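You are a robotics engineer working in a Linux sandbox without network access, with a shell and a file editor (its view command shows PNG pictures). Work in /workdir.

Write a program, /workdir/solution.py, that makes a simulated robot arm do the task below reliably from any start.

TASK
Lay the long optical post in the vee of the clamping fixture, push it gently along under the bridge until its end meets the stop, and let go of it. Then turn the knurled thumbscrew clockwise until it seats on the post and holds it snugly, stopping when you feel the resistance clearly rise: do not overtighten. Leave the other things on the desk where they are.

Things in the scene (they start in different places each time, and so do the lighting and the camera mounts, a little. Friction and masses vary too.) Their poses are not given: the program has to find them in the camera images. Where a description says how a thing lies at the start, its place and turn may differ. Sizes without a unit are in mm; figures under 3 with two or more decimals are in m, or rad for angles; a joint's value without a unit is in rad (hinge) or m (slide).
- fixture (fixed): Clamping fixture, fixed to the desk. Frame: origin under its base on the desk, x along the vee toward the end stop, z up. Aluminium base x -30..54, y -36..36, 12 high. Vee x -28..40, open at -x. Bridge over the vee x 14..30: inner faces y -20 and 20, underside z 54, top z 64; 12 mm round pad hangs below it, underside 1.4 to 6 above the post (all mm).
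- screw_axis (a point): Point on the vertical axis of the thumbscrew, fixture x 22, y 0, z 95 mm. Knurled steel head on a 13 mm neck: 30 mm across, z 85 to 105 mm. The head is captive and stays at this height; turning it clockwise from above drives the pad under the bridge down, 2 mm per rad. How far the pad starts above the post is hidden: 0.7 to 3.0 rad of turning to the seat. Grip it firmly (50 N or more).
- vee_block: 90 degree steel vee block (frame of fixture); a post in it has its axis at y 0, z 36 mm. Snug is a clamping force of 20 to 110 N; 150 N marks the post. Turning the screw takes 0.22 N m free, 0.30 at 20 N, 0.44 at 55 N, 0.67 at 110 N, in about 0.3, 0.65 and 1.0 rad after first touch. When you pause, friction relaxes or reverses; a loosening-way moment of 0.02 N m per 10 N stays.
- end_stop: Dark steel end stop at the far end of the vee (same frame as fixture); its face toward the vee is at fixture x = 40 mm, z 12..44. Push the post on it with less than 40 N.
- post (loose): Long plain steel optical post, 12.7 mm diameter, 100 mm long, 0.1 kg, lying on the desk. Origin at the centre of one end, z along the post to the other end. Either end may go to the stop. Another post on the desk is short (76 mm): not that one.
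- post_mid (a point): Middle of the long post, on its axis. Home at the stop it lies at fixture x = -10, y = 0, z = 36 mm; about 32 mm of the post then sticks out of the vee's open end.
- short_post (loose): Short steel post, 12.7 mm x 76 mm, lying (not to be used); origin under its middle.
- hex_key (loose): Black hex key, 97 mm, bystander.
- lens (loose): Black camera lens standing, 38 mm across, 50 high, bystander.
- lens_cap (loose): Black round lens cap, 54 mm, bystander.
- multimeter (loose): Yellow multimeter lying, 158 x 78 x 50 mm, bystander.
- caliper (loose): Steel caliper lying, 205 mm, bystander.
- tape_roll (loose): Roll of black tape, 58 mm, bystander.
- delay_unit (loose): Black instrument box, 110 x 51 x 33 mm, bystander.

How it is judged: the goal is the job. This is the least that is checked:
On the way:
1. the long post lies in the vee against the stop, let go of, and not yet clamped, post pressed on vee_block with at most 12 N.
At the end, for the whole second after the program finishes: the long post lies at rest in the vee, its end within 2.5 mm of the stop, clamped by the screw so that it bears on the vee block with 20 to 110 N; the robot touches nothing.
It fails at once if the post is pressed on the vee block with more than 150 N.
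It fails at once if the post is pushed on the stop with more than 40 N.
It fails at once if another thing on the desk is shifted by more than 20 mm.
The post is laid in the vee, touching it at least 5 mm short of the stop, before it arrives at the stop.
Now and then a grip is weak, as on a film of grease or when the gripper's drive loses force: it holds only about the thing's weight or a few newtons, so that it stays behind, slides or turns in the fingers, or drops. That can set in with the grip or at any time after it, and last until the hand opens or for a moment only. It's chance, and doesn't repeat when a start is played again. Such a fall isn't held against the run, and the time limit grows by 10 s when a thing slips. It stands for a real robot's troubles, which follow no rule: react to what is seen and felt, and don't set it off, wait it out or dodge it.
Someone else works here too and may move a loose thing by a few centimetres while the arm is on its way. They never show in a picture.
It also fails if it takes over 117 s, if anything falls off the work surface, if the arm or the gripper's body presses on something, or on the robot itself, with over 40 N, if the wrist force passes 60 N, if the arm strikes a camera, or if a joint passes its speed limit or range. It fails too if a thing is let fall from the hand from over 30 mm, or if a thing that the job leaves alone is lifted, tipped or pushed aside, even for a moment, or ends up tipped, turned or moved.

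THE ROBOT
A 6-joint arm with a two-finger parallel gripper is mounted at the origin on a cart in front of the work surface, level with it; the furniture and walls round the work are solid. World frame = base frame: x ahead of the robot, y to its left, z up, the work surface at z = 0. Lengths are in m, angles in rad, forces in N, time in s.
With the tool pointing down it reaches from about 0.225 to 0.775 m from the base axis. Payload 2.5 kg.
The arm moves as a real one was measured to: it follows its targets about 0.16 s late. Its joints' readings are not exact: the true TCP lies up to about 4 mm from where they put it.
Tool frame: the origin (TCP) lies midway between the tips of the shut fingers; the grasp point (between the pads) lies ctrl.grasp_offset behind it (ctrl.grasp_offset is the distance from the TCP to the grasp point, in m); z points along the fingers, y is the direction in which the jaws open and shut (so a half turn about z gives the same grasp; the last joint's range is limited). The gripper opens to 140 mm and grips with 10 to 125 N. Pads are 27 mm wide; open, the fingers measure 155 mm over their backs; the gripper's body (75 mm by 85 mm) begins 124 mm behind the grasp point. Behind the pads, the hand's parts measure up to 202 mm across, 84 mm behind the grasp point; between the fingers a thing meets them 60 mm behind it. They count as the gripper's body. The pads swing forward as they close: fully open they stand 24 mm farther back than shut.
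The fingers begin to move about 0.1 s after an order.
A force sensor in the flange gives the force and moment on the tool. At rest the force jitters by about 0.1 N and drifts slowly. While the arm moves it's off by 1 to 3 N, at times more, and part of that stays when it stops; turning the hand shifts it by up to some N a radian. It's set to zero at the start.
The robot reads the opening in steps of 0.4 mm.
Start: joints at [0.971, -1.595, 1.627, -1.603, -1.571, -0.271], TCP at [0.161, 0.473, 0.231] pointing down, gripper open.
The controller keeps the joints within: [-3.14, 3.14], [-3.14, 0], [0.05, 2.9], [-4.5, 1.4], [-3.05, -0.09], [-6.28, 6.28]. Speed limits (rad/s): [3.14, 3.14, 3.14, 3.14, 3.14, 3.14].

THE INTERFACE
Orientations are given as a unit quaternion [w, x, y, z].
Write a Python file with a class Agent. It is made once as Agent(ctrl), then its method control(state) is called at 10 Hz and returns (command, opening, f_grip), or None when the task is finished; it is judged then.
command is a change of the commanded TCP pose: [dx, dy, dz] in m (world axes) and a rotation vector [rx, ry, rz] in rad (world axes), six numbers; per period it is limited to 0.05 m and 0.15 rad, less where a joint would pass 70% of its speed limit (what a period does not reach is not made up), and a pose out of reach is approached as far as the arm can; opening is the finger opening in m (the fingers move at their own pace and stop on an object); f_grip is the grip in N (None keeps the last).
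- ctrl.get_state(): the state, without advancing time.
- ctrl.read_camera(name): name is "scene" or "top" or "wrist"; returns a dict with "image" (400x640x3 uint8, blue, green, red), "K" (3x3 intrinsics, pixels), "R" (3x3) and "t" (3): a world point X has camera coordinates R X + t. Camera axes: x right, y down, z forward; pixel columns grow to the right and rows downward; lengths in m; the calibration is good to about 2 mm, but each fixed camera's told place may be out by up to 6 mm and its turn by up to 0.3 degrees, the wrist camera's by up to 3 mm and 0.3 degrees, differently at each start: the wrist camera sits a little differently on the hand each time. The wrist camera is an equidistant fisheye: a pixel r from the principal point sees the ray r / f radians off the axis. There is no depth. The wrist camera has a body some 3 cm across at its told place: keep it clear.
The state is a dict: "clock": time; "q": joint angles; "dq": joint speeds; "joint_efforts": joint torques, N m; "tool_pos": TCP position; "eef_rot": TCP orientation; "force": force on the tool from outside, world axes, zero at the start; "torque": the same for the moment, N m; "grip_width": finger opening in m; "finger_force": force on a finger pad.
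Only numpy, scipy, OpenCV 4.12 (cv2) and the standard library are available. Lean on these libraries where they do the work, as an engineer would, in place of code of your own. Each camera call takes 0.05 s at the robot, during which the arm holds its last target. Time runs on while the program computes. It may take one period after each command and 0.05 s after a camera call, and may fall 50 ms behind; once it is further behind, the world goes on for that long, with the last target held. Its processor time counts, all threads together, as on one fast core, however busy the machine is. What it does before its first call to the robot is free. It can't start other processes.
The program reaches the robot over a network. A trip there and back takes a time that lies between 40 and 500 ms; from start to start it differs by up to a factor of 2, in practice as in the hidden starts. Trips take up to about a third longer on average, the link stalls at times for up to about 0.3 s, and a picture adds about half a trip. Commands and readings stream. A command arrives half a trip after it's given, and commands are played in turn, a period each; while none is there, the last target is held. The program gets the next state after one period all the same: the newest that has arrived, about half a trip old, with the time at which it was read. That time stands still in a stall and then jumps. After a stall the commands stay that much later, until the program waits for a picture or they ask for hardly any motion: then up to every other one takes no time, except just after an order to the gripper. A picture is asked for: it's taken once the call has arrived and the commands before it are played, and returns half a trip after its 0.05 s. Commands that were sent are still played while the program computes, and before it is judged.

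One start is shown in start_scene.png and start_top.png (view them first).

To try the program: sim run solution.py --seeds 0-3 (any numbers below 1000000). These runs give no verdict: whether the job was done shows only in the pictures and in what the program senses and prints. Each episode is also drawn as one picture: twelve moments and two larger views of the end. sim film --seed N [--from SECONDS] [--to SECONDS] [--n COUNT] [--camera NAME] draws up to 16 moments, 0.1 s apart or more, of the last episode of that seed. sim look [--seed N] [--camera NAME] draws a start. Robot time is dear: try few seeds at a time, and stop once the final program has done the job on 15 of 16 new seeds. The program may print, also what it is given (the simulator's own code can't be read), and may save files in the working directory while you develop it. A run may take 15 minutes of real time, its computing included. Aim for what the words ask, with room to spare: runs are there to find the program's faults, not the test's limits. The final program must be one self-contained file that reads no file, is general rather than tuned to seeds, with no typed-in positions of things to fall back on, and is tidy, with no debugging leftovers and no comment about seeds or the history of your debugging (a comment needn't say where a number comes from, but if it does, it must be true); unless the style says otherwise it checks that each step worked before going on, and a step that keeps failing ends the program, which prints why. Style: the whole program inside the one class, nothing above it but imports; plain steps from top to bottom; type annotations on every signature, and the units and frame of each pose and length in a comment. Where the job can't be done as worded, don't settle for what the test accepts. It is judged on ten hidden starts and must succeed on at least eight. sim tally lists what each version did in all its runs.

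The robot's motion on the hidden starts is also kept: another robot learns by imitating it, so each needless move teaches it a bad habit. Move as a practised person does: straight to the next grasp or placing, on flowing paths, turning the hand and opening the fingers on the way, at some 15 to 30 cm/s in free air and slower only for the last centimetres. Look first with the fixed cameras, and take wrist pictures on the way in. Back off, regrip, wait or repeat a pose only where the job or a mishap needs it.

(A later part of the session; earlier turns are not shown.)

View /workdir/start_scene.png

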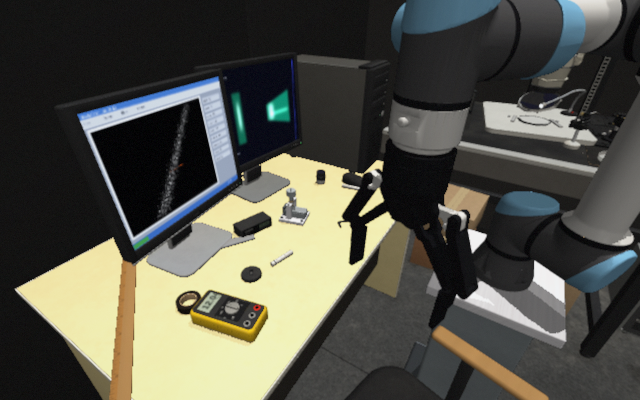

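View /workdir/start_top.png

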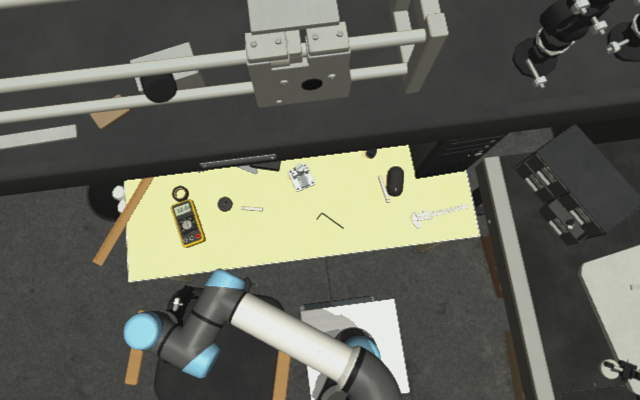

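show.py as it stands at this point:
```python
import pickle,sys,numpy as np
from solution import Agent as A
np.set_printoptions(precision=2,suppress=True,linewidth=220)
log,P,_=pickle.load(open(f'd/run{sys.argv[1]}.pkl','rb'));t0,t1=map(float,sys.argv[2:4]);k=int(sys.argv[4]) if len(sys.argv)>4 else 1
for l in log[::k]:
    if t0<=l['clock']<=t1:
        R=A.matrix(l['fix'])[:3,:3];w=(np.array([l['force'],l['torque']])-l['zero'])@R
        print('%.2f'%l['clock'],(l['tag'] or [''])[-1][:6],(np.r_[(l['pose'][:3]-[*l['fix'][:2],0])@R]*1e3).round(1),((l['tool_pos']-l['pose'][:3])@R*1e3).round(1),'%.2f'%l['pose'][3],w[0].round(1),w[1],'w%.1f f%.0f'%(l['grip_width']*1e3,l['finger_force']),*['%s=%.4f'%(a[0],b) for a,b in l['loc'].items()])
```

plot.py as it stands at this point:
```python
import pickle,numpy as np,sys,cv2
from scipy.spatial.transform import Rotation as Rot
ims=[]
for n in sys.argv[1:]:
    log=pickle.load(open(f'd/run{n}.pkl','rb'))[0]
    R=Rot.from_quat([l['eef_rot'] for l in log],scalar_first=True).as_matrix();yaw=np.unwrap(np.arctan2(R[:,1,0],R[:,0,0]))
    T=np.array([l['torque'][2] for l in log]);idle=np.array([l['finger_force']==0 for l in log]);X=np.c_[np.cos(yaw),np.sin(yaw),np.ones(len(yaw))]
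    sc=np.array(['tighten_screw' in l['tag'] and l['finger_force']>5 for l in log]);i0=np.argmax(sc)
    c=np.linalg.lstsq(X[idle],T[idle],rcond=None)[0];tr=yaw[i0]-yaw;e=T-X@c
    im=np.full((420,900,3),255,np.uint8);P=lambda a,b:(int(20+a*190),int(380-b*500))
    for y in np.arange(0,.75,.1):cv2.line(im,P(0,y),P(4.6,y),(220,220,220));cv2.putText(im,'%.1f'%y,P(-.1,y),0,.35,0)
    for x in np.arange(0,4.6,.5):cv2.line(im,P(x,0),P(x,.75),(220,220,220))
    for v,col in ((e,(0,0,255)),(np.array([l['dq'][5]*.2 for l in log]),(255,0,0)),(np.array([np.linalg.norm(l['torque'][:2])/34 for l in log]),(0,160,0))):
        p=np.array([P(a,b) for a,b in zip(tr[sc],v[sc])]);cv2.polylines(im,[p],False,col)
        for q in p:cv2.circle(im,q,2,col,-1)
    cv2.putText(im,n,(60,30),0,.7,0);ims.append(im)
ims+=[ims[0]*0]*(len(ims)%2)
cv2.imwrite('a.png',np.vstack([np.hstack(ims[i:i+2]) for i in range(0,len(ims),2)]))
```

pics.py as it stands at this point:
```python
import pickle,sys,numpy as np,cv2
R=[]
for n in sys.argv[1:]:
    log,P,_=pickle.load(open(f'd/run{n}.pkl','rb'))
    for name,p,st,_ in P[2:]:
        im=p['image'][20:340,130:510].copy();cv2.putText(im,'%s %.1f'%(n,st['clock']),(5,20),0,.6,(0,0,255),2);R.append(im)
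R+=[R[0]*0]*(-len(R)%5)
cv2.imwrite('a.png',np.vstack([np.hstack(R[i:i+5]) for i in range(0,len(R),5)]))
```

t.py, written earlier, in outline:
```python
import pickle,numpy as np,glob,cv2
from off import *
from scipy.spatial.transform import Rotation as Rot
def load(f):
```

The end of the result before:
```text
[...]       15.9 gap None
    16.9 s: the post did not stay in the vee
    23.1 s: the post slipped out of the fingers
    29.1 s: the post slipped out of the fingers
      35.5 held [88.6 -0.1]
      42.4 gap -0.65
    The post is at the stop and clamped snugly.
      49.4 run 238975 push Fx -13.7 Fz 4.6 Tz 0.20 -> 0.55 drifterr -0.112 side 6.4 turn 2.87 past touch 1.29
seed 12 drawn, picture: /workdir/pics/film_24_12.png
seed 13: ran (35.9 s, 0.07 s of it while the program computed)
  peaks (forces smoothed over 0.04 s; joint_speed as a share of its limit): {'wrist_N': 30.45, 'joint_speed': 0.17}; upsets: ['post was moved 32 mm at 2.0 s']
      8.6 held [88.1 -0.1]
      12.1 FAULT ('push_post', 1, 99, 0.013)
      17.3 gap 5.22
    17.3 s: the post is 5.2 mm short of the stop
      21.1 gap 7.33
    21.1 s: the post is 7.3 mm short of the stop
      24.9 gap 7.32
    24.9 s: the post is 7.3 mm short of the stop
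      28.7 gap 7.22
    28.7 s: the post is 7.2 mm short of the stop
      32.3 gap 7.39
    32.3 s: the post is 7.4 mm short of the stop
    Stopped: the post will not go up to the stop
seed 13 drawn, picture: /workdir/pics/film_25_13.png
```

```bash
cd /workdir; N=$(ls -t d/run* | head -1 | tr -dc 0-9); echo $N; python3 show.py $N 11.5 21 2 | cut -c1-150; echo;  python3 show.py 238975 21.3 23 | cut -c1-130; python3 show.py 238975 27.5 29 | cut -c1-130; python3 show.py 238975 43.5 49 2| cut -c1-170; python3 plot.py 238975 238170; cp a.png b.png; python3 pics.py 237718 238975 $N
```

View /workdir/a.png

View /workdir/b.png

```text
239479
11.54 lay_po [-92.1   0.1  27.3] [-0.  -0.1  1.2] -0.16 [-0.  -0.7  1.2] [-0.08  0.03 -0.01] w11.0 f20 l=0.0279
11.76 lay_po [-92.1   0.1  26.9] [ 0.  -0.1  1.2] -0.16 [-0.4 -0.5  1.9] [-0.09  0.03  0.  ] w11.0 f20 l=0.0279
11.96 push_p [-91.3   0.1  27.4] [-0.7 -0.1  0.3] -0.16 [-0.5 -1.3  2.9] [-0.11  0.06  0.02] w11.0 f20 h=-0.0490
12.18 push_p [-87.3   0.1  27.4] [-4.7 -0.  -0.1] -0.16 [-0.5 -0.9  3.7] [-0.1   0.1   0.01] w11.0 f20 h=-0.0490
12.38 push_p [-81.7   0.   27.4] [-10.1   0.    0.1] -0.16 [-1.1 -0.8  3.3] [-0.09  0.13  0.01] w11.0 f20 h=-0.0490
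12.58 push_p [-76.1   0.1  27.4] [-13.2   0.1   0. ] -0.16 [ 0.2 -0.3  0.7] [ 0.06 -0.04  0.03] w13.0 f0 h=-0.0490
12.78 push_p [-71.    0.1  27.4] [-13.4  -0.    0. ] -0.16 [-0.1 -0.1  1.2] [ 0.05 -0.04  0.04] w13.0 f0 h=-0.0490
12.98 push_p [-65.5   0.1  27.4] [-13.3  -0.    0. ] -0.16 [-0.4  0.3  2. ] [ 0.06 -0.03  0.03] w13.0 f0 h=-0.0490
13.17 push_p [-60.4   0.1  27.4] [-13.6  -0.    0. ] -0.16 [-0.5 -0.9  1.3] [ 0.06 -0.03  0.04] w13.0 f0 h=-0.0490
13.38 push_p [-55.    0.1  27.4] [-13.2  -0.    0. ] -0.16 [ 0.  -0.5  1. ] [ 0.05 -0.05  0.04] w13.0 f0 h=-0.0490
13.51 push_p [-50.7   0.1  27.4] [-14.2  -0.   -0. ] -0.16 [-0.3 -0.9  1.3] [ 0.06 -0.05  0.03] w13.0 f0 h=-0.0490
13.79 push_p [-49.1   0.1  27.4] [-8.4 -0.1  0. ] -0.16 [-0.3 -0.5  1.1] [-0.04  0.05  0.03] w13.0 f0 h=-0.0490
13.97 push_p [-48.7   0.1  27.4] [-6.  -0.1 -0. ] -0.16 [-1.2 -0.9  1.3] [-0.16  0.19  0.02] w13.0 f0 h=-0.0490
14.18 push_p [-48.5   0.1  27.4] [-2.4 -0.  -0. ] -0.16 [-0.6 -1.   1. ] [-0.17  0.16  0.04] w13.0 f0 h=-0.0490
14.38 push_p [-47.6   0.   27.4] [-1.7  0.  -0.1] -0.16 [-0.3 -0.8  0.9] [-0.18  0.17  0.02] w13.0 f0 h=-0.0490
14.59 push_p [-46.8  -0.   27.4] [-1.9  0.  -0. ] -0.16 [-0.3 -0.7  0.2] [-0.16  0.17  0.03] w13.0 f0 h=-0.0490
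14.75 push_p [-46.3  -0.1  27.4] [-1.9  0.1 -0. ] -0.16 [-0.5 -1.   0.3] [-0.15  0.16  0.03] w13.0 f0 h=-0.0490
14.99 push_p [-45.5  -0.1  27.4] [-1.7  0.  -0. ] -0.16 [-0.6 -1.   0.7] [-0.1   0.1   0.03] w13.0 f0 h=-0.0490
15.19 push_p [-44.7  -0.1  27.4] [-1.8  0.   0. ] -0.16 [-1.  -0.8  0.6] [-0.07  0.08  0.02] w13.0 f0 h=-0.0490
15.39 push_p [-44.   -0.2  27.4] [-1.8  0.  -0. ] -0.16 [-0.3 -0.5  0.9] [-0.05  0.06  0.02] w13.0 f0 h=-0.0490
15.57 push_p [-43.3  -0.2  27.4] [-1.8  0.  -0. ] -0.16 [-0.7 -0.6  0.7] [-0.03  0.04  0.03] w13.0 f0 h=-0.0490
15.78 push_p [-42.7  -0.2  27.4] [-1.7 -0.   0. ] -0.16 [-0.1 -0.5  0.6] [-0.02  0.03  0.02] w13.0 f0 h=-0.0490
15.98 push_p [-42.6  -0.2  27.4] [-1.1 -0.  -0. ] -0.16 [-0.6 -0.4  0.6] [-0.03  0.03  0.03] w13.0 f0 h=-0.0490
16.18 open_f [-42.6  -0.2  27.4] [-0.5 -0.  -0. ] -0.16 [-0.2 -0.9  0.7] [-0.02  0.02  0.03] w13.0 f0
16.38 open_f [-42.6  -0.2  27.4] [-0.1 -0.  -0. ] -0.16 [-0.4 -0.8  0.8] [-0.02  0.02  0.03] w13.0 f0
16.58 move [-42.4  -0.2  29.8] [-0.2  0.  -2.4] -0.16 [-0.2 -0.4  1.1] [ 0.06 -0.05  0.04] w47.2 f0
16.76 move [-40.8  -0.1  49. ] [ -1.7  -0.1 -21.6] -0.16 [ 0.  -0.3  0.6] [ 0.06 -0.06  0.03] w47.9 f0
16.98 move [-38.8  -0.   75.5] [ -3.8  -0.1 -47.2] -0.16 [ 0.7 -0.8  0.5] [ 0.06 -0.06  0.04] w47.9 f0
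17.19 move [-38.   -0.   85.1] [ -3.6  -0.1 -44.6] -0.16 [-0.9 -0.1  0. ] [ 0.06 -0.04  0.02] w47.9 f0
17.78 move [-40.    0.3  79.5] [2.6 0.  5.3] -0.16 [ 0.5 -0.9  0.3] [ 0.06 -0.04  0.05] w47.9 f0
17.97 move [-47.    0.2  62.6] [ 9.5  0.2 22.4] -0.16 [ 0.  -0.4  0.7] [ 0.06 -0.03  0.04] w47.9 f0
18.17 move [-52.9   0.   40.9] [14.1  0.3 41. ] -0.16 [ 1.1 -0.8  1.7] [ 0.06 -0.04  0.05] w47.9 f0
18.39 move [-54.2  -0.   28.9] [11.4  0.3 43.9] -0.16 [0.3 0.3 2.2] [ 0.06 -0.05  0.03] w47.9 f0
18.57 close_ [-54.2  -0.   27.4] [ 6.2  0.1 30.8] -0.16 [-0.2 -1.1  1.1] [0.06 0.   0.03] w47.9 f0
18.79 close_ [-54.2  -0.   27.4] [ 1.1  0.  10.6] -0.16 [ 0.3 -0.6  1.9] [0.06 0.01 0.03] w47.9 f0
18.99 close_ [-54.2  -0.   27.4] [0.1 0.1 1.7] -0.16 [ 0.3 -0.8  0.7] [ 0.06 -0.01  0.04] w47.9 f0
19.17 close_ [-54.2  -0.   27.4] [0.  0.  0.2] -0.16 [-1.3 -0.4  4.3] [0.12 0.49 0.04] w9.4 f17
19.38 push_p [-51.8   0.   27.4] [-2.4 -0.   0.1] -0.16 [-1.1 -0.3  4.8] [0.13 0.54 0.05] w9.4 f17 h=-0.0490
19.59 push_p [-49.3   0.1  27.4] [-4.8 -0.1  0.1] -0.16 [-1.1 -0.1  4.5] [0.13 0.56 0.05] w9.4 f17 h=-0.0490
19.78 open_f [-48.9   0.1  27.5] [-4.9 -0.   0.1] -0.16 [-4.  -0.5  6.9] [0.14 1.41 0.04] w9.4 f18
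19.99 open_f [-48.9   0.1  27.5] [-2.5  0.   0.3] -0.16 [-10.1   0.   15.5] [0.12 3.47 0.02] w9.4 f19
20.19 open_f [-48.9   0.1  27.5] [-1.   0.   0.5] -0.16 [-14.7  -0.8  19.9] [0.01 4.88 0.02] w9.4 f19
20.39 move [-48.5   0.1  29.9] [-0.5  0.  -2.4] -0.16 [-0.1 -0.3  0.9] [ 0.06 -0.01  0.03] w47.9 f0
20.55 move [-44.8   0.1  49.1] [ -4.1   0.  -21.6] -0.16 [ 0.  -0.4  1. ] [ 0.06 -0.01  0.03] w47.9 f0
20.79 move [-39.8   0.   75.5] [ -9.1   0.1 -47.8] -0.16 [-0.  -0.4  0.6] [ 0.07 -0.02  0.03] w47.9 f0
20.98 move [-38.   -0.   85.1] [ -9.8   0.1 -51. ] -0.16 [ 1.  -0.1 -0.4] [ 0.07 -0.02  0.03] w47.9 f0

21.36 close_ [-116.7   10.8   -1.5] [ 0.1  0.  -1.7] 0.14 [-7.  -0.1 17.4] [-0.11  2.46  0.07] w27.9 f8
21.46 close_ [-116.7   10.8   -1.5] [ 0.1  0.  -1.6] 0.14 [-6.1 -0.2 14.4] [-0.14  2.14  0.07] w27.9 f6
21.53 close_ [-116.7   10.8   -1.5] [ 0.  -0.  -1.2] 0.14 [-0.   0.7  1.3] [ 0.09  0.01 -0.03] w27.9 f0
21.67 close_ [-116.7   10.8   -1.5] [ 0.1 -0.  -0.3] 0.14 [0.  0.4 1.4] [ 0.1  -0.03 -0.03] w11.0 f20
21.76 move [-116.7   10.9    1.6] [-0.  -0.1 -3.2] 0.14 [-0.3  0.3  0.8] [ 0.09 -0.01 -0.02] w11.0 f20
21.87 move [-116.5   11.2   10.8] [ -0.2  -0.4 -12.4] 0.14 [-0.5  0.5  0.9] [ 0.1  -0.02 -0.02] w11.0 f20
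21.96 move [-116.3   11.7   26.2] [ -0.5  -0.9 -27.7] 0.14 [-0.3  0.7  0.8] [ 0.09 -0.01 -0.02] w11.0 f20
22.06 move [-115.9   12.3   47.7] [ -1.   -1.6 -49.1] 0.14 [-0.2  1.   0.3] [ 0.09 -0.01 -0.02] w11.0 f20
22.16 move [-115.1   13.8   71. ] [ -1.8  -2.9 -70.4] 0.13 [-0.6  0.9 -0.2] [ 0.07 -0.02 -0.02] w11.0 f20
22.25 move [-113.3   17.2   90.1] [ -3.6  -6.2 -84. ] 0.11 [-0.2  0.7 -0.6] [ 0.06 -0.03 -0.02] w11.0 f20
22.36 move [-110.    23.4  103.7] [ -6.5 -12.  -84.9] 0.06 [-0.5  0.3  1.3] [ 0.07 -0.02 -0.02] w11.0 f13
22.47 move [-107.6   27.8  107.6] [ -8.2 -15.7 -69.6] 0.02 [-0.   0.6  0.7] [ 0.06  0.01 -0.02] w0.0 f0
22.56 move [-107.6   27.8  109.1] [ -7.3 -14.6 -51.7] 0.02 [-0.6 -0.1  0.3] [ 0.04  0.   -0.  ] w0.0 f0
22.66 move [-107.6   27.8  112.2] [ -5.8 -12.  -34.6] 0.02 [-0.   0.6  0.9] [ 0.02  0.05 -0.03] w0.0 f0
22.77 move [-107.6   27.8  115.3] [ -3.2  -7.1 -20.6] 0.02 [-1.   0.3  2.6] [ 0.09 -0.01 -0.01] w0.0 f0
22.87 move [-107.6   27.8  118.4] [ -1.1  -2.8 -15.1] 0.02 [0.7 0.9 1.5] [ 0.14 -0.03 -0.01] w0.0 f0
22.96 move [-107.6   27.8  120. ] [ -0.3  -0.9 -12.8] 0.02 [-0.2  0.8  1.1] [ 0.12 -0.01 -0.02] w20.4 f0
27.55 close_ [-118.2   11.3   -1.6] [ 0.1  0.  -1.6] 0.14 [-8.1 -0.3 18.1] [-0.21  2.75  0.1 ] w27.9 f8
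27.65 close_ [-118.2   11.3   -1.6] [ 0. -0. -1.] 0.14 [-0.8  0.9  1.5] [ 0.08 -0.   -0.01] w27.9 f0
27.75 close_ [-118.2   11.3   -1.6] [ 0.1 -0.  -0.3] 0.14 [-0.6  0.8  2. ] [ 0.06 -0.01 -0.01] w11.0 f20
27.85 move [-118.1   11.4    1.5] [-0.  -0.1 -3.2] 0.14 [-0.4  1.1  0.9] [ 0.07 -0.02 -0.02] w11.0 f20
27.95 move [-117.9   11.7   10.7] [ -0.3  -0.4 -12.4] 0.14 [-0.4  1.1  0.6] [ 0.08 -0.01 -0.02] w11.0 f20
28.05 move [-117.7   12.1   26. ] [ -0.6  -0.9 -27.7] 0.14 [-0.2  0.9  0.6] [ 0.09 -0.02 -0.02] w11.0 f20
28.14 move [-117.3   12.8   47.5] [ -1.   -1.6 -49.1] 0.14 [-0.6  1.1  0.6] [ 0.07  0.02 -0.01] w11.0 f20
28.24 move [-116.5   14.2   70.8] [ -1.9  -2.9 -70.7] 0.13 [-0.5  0.7 -0.3] [ 0.06  0.04 -0.  ] w11.0 f20
28.32 move [-114.5   17.6   90. ] [ -3.8  -6.2 -85.9] 0.11 [0.5 0.2 0.1] [ 0.09 -0.01 -0.04] w11.0 f20
28.46 move [-111.    23.7  103.6] [ -6.9 -11.8 -83.7] 0.06 [-0.1  0.4  0.7] [ 0.07 -0.   -0.02] w11.0 f14
28.55 move [-108.5   28.1  107.5] [ -8.8 -15.6 -71.3] 0.02 [-1.2 -0.6  1.1] [ 0.05  0.01 -0.02] w0.0 f0
28.64 move [-108.5   28.1  109.1] [ -7.9 -14.5 -53.6] 0.02 [-0.5  1.2  0.1] [ 0.04  0.04 -0.04] w0.0 f0
28.73 move [-108.5   28.1  112.2] [ -6.5 -12.4 -37.9] 0.02 [-1.1  1.1  1.5] [ 0.02  0.01 -0.  ] w0.0 f0
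28.86 move [-108.5   28.1  115.3] [ -3.4  -7.  -20.7] 0.02 [-1.2  0.7  2.8] [ 0.06  0.   -0.01] w0.0 f0
28.94 move [-108.5   28.1  118.4] [ -1.5  -3.4 -16.2] 0.02 [-0.3  0.3  2. ] [ 0.14 -0.01 -0.03] w0.0 f0
43.62 close_ [22.  -0.  82.2] [-7.6  0.1  0.4] -0.22 [-1.2  0.6  2.2] [-0.05 -0.14  0.04] w47.9 f0 s=0.0000
43.84 close_ [22.  -0.  82.2] [-0.6 -0.  -0. ] -0.22 [-0.9  0.6  2. ] [-0.06 -0.06  0.03] w47.9 f0 s=0.0000
44.03 close_ [22.  -0.  82.2] [ 0.1 -0.6  0.4] -0.22 [-6.6 -3.1  5. ] [-1.51  1.58 -0.03] w26.3 f60 s=0.0000
44.24 tighte [22.  -0.4 82.5] [ 0.  -0.2  0.2] -0.29 [-4.8 -3.5  7.2] [-1.49  1.21 -0.  ] w26.3 f60 s=0.0000 l=-0.2168 m=-0.0278
44.40 tighte [22.  -0.5 82.6] [-0.  -0.1  0. ] -0.44 [-4.2 -3.8  7.3] [-1.45  1.18  0.04] w26.3 f60 s=0.0000 l=-0.2182 m=0.0165
44.64 tighte [22.  -0.6 82.7] [ 0.  -0.1  0.1] -0.59 [-3.4 -1.4  4.9] [-0.84  0.71  0.25] w26.3 f60 s=0.0000 l=-0.2882 m=0.2267
44.81 tighte [22.  -0.7 82.7] [-0. -0.  0.] -0.74 [-2.5 -1.1  3.6] [-0.47  0.53  0.24] w26.3 f60 s=0.0000 l=-0.3971 m=0.2005
45.03 tighte [22.  -0.7 82.7] [0. 0. 0.] -0.89 [-1.4  1.1  2.1] [-0.21  0.29  0.25] w26.3 f60 s=0.0000 l=-0.5594 m=0.2068
45.24 tighte [22.  -0.7 82.7] [0. 0. 0.] -1.04 [-0.4  0.9  2.3] [0.01 0.09 0.25] w26.3 f60 s=0.0000 l=-0.7125 m=0.1910
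45.43 tighte [22.  -0.6 82.7] [-0.  0. -0.] -1.19 [-0.3  1.1  2.3] [ 0.13 -0.05  0.25] w26.3 f60 s=0.0000 l=-0.8530 m=0.1804
45.63 tighte [22.  -0.6 82.7] [ 0.  0. -0.] -1.34 [-0.2  1.4  1.3] [ 0.22 -0.15  0.27] w26.3 f60 s=0.0000 l=-1.0025 m=0.1856
45.79 tighte [22.1 -0.5 82.7] [ 0.  0. -0.] -1.49 [1.  2.3 1.3] [ 0.29 -0.2   0.26] w26.3 f60 s=0.0000 l=-1.1174 m=0.1722
46.02 tighte [22.1 -0.4 82.8] [0.  0.1 0. ] -1.64 [0.9 2.7 1. ] [ 0.35 -0.22  0.31] w26.3 f60 s=0.1600 l=-1.2838 m=0.2071
46.23 tighte [22.2 -0.3 82.8] [0. 0. 0.] -1.79 [2.9 1.5 1.9] [ 0.36 -0.26  0.31] w26.3 f60 s=0.0000 l=-1.4399 m=0.1947
46.42 tighte [22.2 -0.3 82.9] [0. 0. 0.] -1.88 [1.8 1.7 2.2] [ 0.28 -0.32  0.37] w26.3 f60 s=0.4800 l=-1.5899 m=0.2397
46.64 tighte [22.3 -0.2 82.9] [0.1 0.  0.1] -2.01 [1.7 1.3 2.6] [ 0.21 -0.39  0.36] w26.3 f60 s=0.0000 l=-1.7504 m=0.2228
46.75 tighte [22.3 -0.2 83. ] [0. 0. 0.] -2.16 [2.1 1.3 1.6] [ 0.19 -0.37  0.36] w26.3 f60 s=0.0000 l=-1.8155 m=0.2177
47.03 tighte [22.4 -0.2 83. ] [ 0.1 -0.   0.1] -2.31 [2.3 0.1 1.6] [ 0.07 -0.35  0.36] w26.3 f60 s=0.0000 l=-1.9642 m=0.2148
47.23 tighte [22.5 -0.2 83. ] [ 0.1 -0.   0. ] -2.46 [2.1 0.4 2.2] [ 0.03 -0.37  0.42] w26.3 f60 s=0.0000 l=-2.0661 m=0.2757
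47.43 tighte [22.6 -0.2 83.1] [0.1 0.  0. ] -2.61 [2.  0.3 2.9] [-0.   -0.44  0.38] w26.3 f60 s=0.0000 l=-2.2090 m=0.2241
47.61 tighte [22.6 -0.2 83.1] [ 0.1 -0.   0. ] -2.76 [ 2.2 -0.9  2.5] [-0.04 -0.43  0.5 ] w26.3 f60 s=0.1000 l=-2.3397 m=0.3418
47.84 tighte [22.7 -0.2 83.2] [ 0.1 -0.   0.1] -2.91 [ 2.1 -1.6  2.1] [-0.12 -0.42  0.5 ] w26.3 f60 s=0.2800 l=-2.5147 m=0.3436
48.02 tighte [22.8 -0.2 83.2] [ 0.1 -0.   0. ] -3.00 [ 2.7 -1.1  2.8] [-0.21 -0.37  0.55] w26.3 f60 s=0.4400 l=-2.6458 m=0.3975
48.24 tighte [22.9 -0.3 83.3] [ 0.1 -0.1  0.1] -3.09 [ 1.7 -3.   3.3] [-0.33 -0.34  0.61] w26.3 f60 s=0.1000 l=-2.8147 m=0.4615
48.43 open_f [22.9 -0.3 83.3] [ 0.1 -0.2  0.1] -3.09 [ 2.5 -2.5  3.3] [-0.46 -0.26  0.54] w26.3 f60 s=1.0800 l=-2.8772 m=0.2913
48.64 open_f [22.9 -0.3 83.3] [ 0.2 -0.2  0.1] -3.09 [ 1.4 -2.6  3.1] [-0.55 -0.19  0.69] w26.3 f60 s=1.0800 l=-2.8772 m=0.2913
48.81 move [22.9 -0.3 86.4] [-0.  -0.  -3.2] -3.09 [ 0.9 -1.6  2.1] [0.   0.04 0.03] w46.0 f0
```

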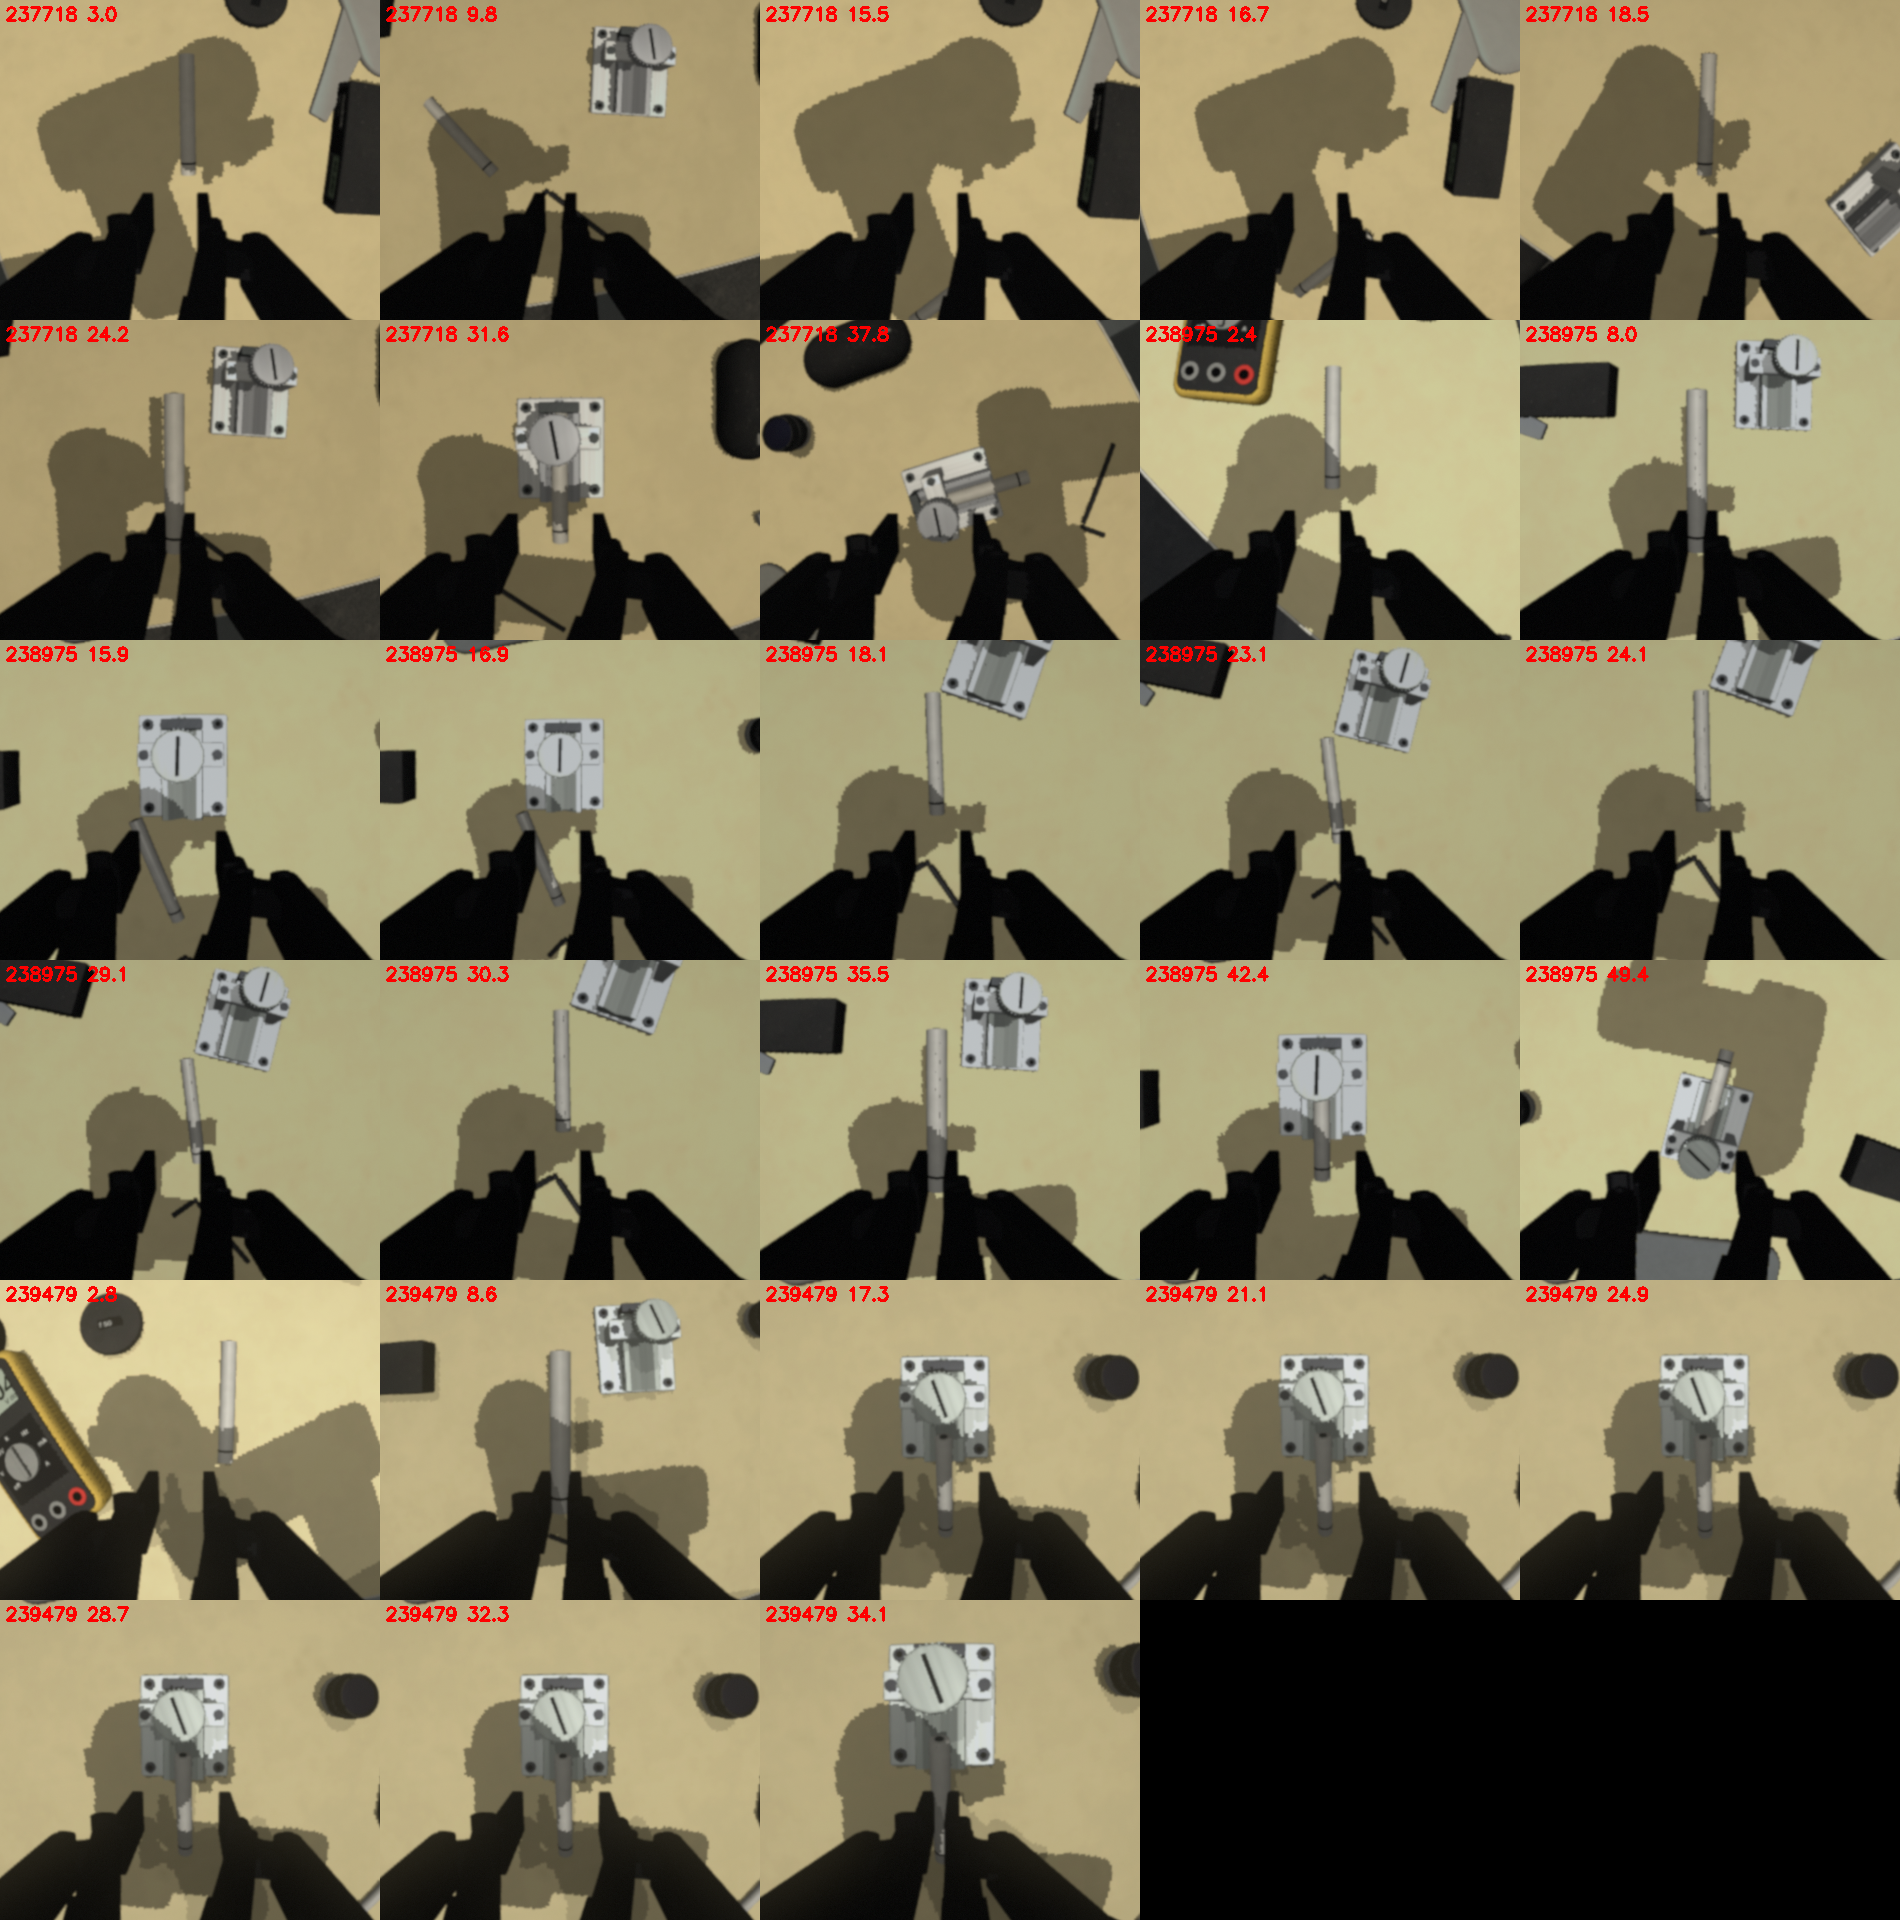

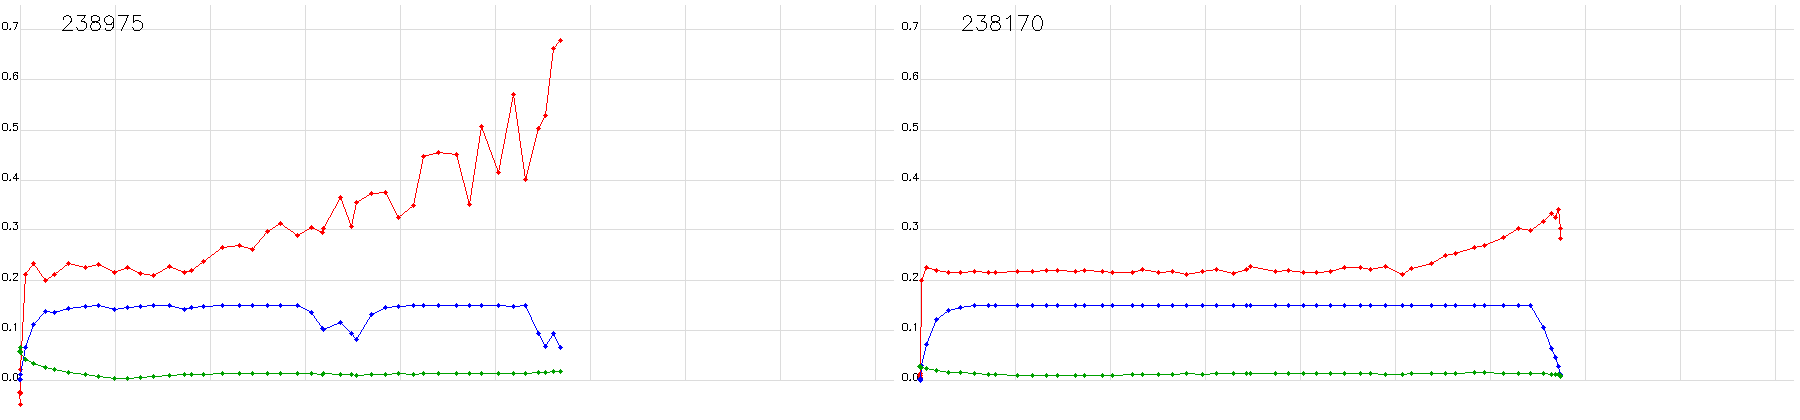

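```bash
cd /workdir; cat > t4.py <<'E'
from t import *
for f in sorted(glob.glob('d/run*.pkl')):
    log,P,a,fk=load(f)
    L=[l for l in log if 'tighten_screw' in l['tag'] and l['finger_force']>50]
    if not L or P[-1][2]['clock']<L[-1]['clock']: continue
    R=Rot.from_quat([l['eef_rot'] for l in L],scalar_first=True).as_matrix();yaw=np.unwrap(np.arctan2(R[:,1,0],R[:,0,0]))
    A=[]
    for name,p,st,m in P[-2:]:
        fk.d['wrist']=p;a.fixture=log[-1]['fix'];v=a.look('wrist');top=slot(a,v,.102)
        x,y=np.mgrid[-.02:.02:81j,-.02:.02:81j];I=a.sample(v['light'],a.project(v,a.world(top,np.dstack([x,y,0*x]))))
        w=np.clip(1-I/cv2.morphologyEx(I,cv2.MORPH_CLOSE,cv2.getStructuringElement(2,(11,11)))-.25,0,.2)*(np.hypot(x,y)<.011)
        A.append(np.angle((w*(x+1j*y)**2).sum())/2)
    T=yaw[0]-yaw[-1];print(f,'turn %.2f lag %.2f'%(T,(T-(A[0]-A[1])+1)%np.pi-1))
E
python3 t4.py; sim film --seed 13 --from 12 --to 20 --n 12 --camera scene
```

```text
d/run2.pkl turn 2.18 lag 0.00
d/run233856.pkl turn 0.53 lag 0.00
d/run236300.pkl turn 3.39 lag -0.01
d/run236320.pkl turn 1.91 lag 0.00
d/run236351.pkl turn 1.56 lag 0.00
d/run236591.pkl turn 1.37 lag 0.01
d/run237718.pkl turn 1.87 lag 0.01
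d/run238170.pkl turn 3.37 lag 0.00
d/run238975.pkl turn 2.84 lag 0.78
d/run3.pkl turn 2.45 lag 0.07
d/run4.pkl turn 2.21 lag 0.02
d/run5.pkl turn 3.31 lag 0.06
picture: /workdir/pics/part_1_13.png
```

View /workdir/pics/film_25_13.png

```bash
cd /workdir; python3 show.py 238975 46.8 49 1| cut -c1-170; python3 - <<'E'
import pickle,cv2,numpy as np
log,P,_=pickle.load(open('d/run239479.pkl','rb'));l2,Q,_=pickle.load(open('d/run238975.pkl','rb'))
ims=[P[4][1]['image'][70:290,250:390],P[5][1]['image'][70:290,250:390],Q[-2][1]['image'][70:290,250:390]]
cv2.imwrite('b.png',cv2.resize(np.hstack(ims),None,fx=4,fy=4,interpolation=cv2.INTER_CUBIC))
E
```

View /workdir/b.png

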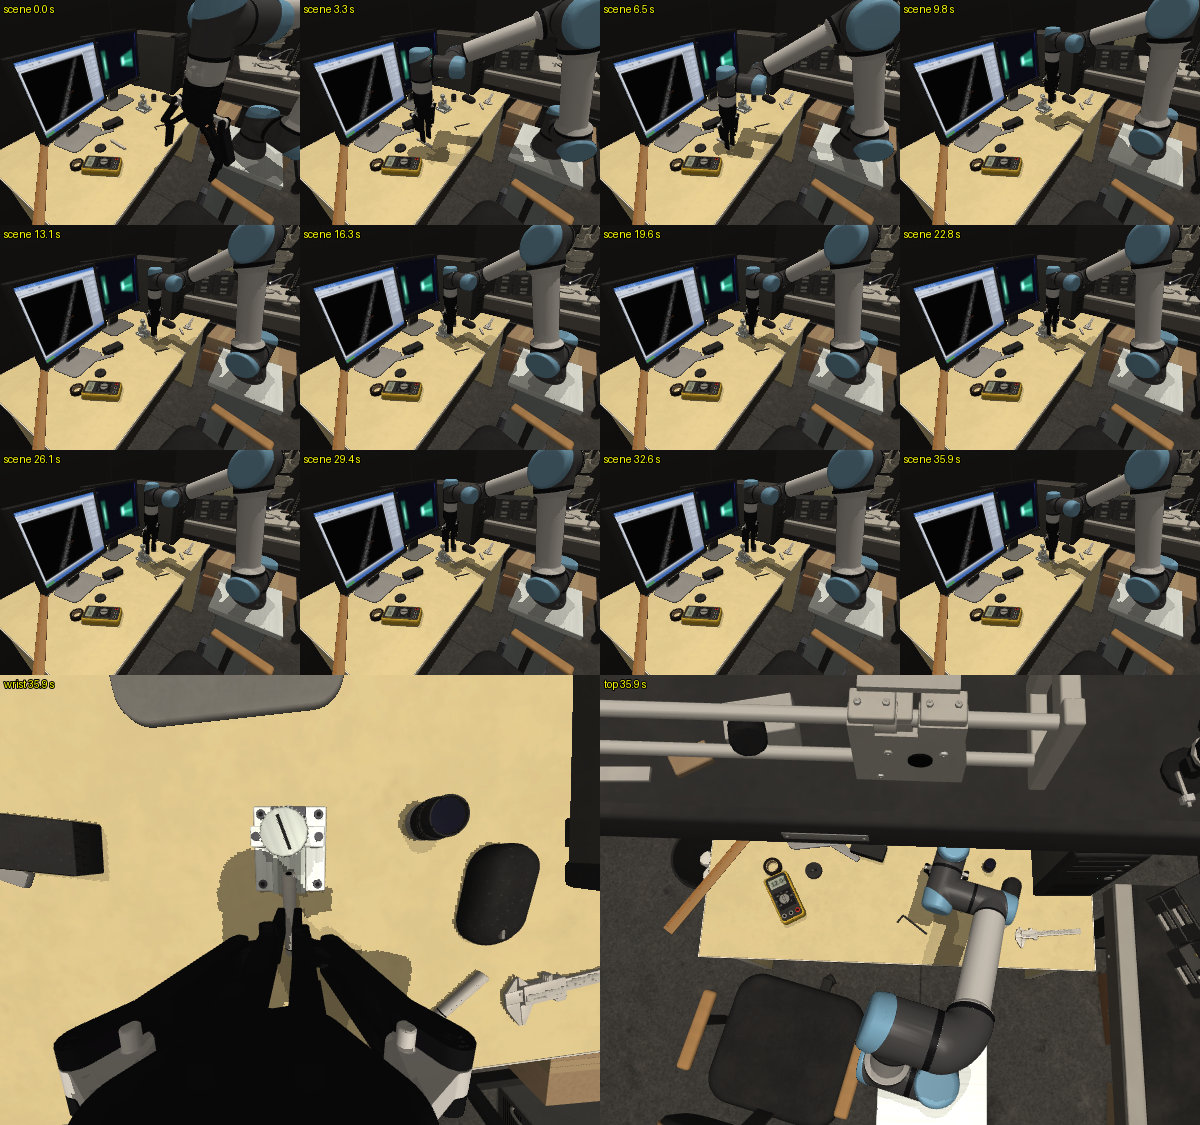

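```text
46.93 tighte [22.4 -0.2 83. ] [0.1 0.  0. ] -2.23 [1.9 0.9 2.3] [ 0.1  -0.36  0.42] w26.3 f60 s=0.0000 l=-1.9053 m=0.2762
47.03 tighte [22.4 -0.2 83. ] [ 0.1 -0.   0.1] -2.31 [2.3 0.1 1.6] [ 0.07 -0.35  0.36] w26.3 f60 s=0.0000 l=-1.9642 m=0.2148
47.09 tighte [22.4 -0.2 83. ] [0. 0. 0.] -2.38 [2.4 0.1 1.7] [ 0.07 -0.34  0.41] w26.3 f60 s=0.0000 l=-1.9880 m=0.2616
47.23 tighte [22.5 -0.2 83. ] [ 0.1 -0.   0. ] -2.46 [2.1 0.4 2.2] [ 0.03 -0.37  0.42] w26.3 f60 s=0.0000 l=-2.0661 m=0.2757
47.34 tighte [22.5 -0.2 83.1] [ 0. -0.  0.] -2.53 [3.1 0.5 2.2] [ 0.01 -0.39  0.43] w26.3 f60 s=0.0000 l=-2.1417 m=0.2769
47.43 tighte [22.6 -0.2 83.1] [0.1 0.  0. ] -2.61 [2.  0.3 2.9] [-0.   -0.44  0.38] w26.3 f60 s=0.0000 l=-2.2090 m=0.2241
47.54 tighte [22.6 -0.2 83.1] [ 0. -0.  0.] -2.68 [ 3.4 -1.3  1.9] [ 0.01 -0.39  0.4 ] w26.3 f60 s=0.0000 l=-2.2898 m=0.2455
47.61 tighte [22.6 -0.2 83.1] [ 0.1 -0.   0. ] -2.76 [ 2.2 -0.9  2.5] [-0.04 -0.43  0.5 ] w26.3 f60 s=0.1000 l=-2.3397 m=0.3418
47.72 tighte [22.7 -0.2 83.2] [ 0.1 -0.   0. ] -2.83 [ 3.1 -1.   2.6] [-0.07 -0.43  0.5 ] w26.3 f60 s=0.1400 l=-2.4209 m=0.3491
47.84 tighte [22.7 -0.2 83.2] [ 0.1 -0.   0.1] -2.91 [ 2.1 -1.6  2.1] [-0.12 -0.42  0.5 ] w26.3 f60 s=0.2800 l=-2.5147 m=0.3436
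47.93 tighte [22.8 -0.2 83.2] [ 0. -0.  0.] -2.98 [ 1.6 -2.3  2.6] [-0.15 -0.4   0.4 ] w26.3 f60 s=0.0000 l=-2.5833 m=0.2425
48.02 tighte [22.8 -0.2 83.2] [ 0.1 -0.   0. ] -3.00 [ 2.7 -1.1  2.8] [-0.21 -0.37  0.55] w26.3 f60 s=0.4400 l=-2.6458 m=0.3975
48.13 tighte [22.8 -0.3 83.3] [ 0.1 -0.   0. ] -3.03 [ 2.1 -2.1  3.7] [-0.26 -0.37  0.46] w26.3 f60 s=0.0000 l=-2.7334 m=0.3056
48.24 tighte [22.9 -0.3 83.3] [ 0.1 -0.1  0.1] -3.09 [ 1.7 -3.   3.3] [-0.33 -0.34  0.61] w26.3 f60 s=0.1000 l=-2.8147 m=0.4615
48.33 open_f [22.9 -0.3 83.3] [ 0.1 -0.1  0.1] -3.09 [ 2.1 -2.6  2.8] [-0.35 -0.31  0.44] w26.3 f60 s=1.0800 l=-2.8772 m=0.2913
48.43 open_f [22.9 -0.3 83.3] [ 0.1 -0.2  0.1] -3.09 [ 2.5 -2.5  3.3] [-0.46 -0.26  0.54] w26.3 f60 s=1.0800 l=-2.8772 m=0.2913
48.53 open_f [22.9 -0.3 83.3] [ 0.2 -0.2  0.1] -3.09 [ 1.9 -3.   3.2] [-0.49 -0.24  0.56] w26.3 f60 s=1.0800 l=-2.8772 m=0.2913
48.64 open_f [22.9 -0.3 83.3] [ 0.2 -0.2  0.1] -3.09 [ 1.4 -2.6  3.1] [-0.55 -0.19  0.69] w26.3 f60 s=1.0800 l=-2.8772 m=0.2913
48.72 open_f [22.9 -0.3 83.3] [ 0.2 -0.2  0.2] -3.09 [ 1.8 -3.   3.5] [-0.54 -0.17  0.71] w26.3 f60 s=1.0800 l=-2.8772 m=0.2913
48.81 move [22.9 -0.3 86.4] [-0.  -0.  -3.2] -3.09 [ 0.9 -1.6  2.1] [0.   0.04 0.03] w46.0 f0
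48.92 move [22.9 -0.3 95.8] [ -0.   -0.  -12.5] -3.09 [ 0.4 -1.6  1.9] [-0.    0.03  0.02] w47.9 f0
```

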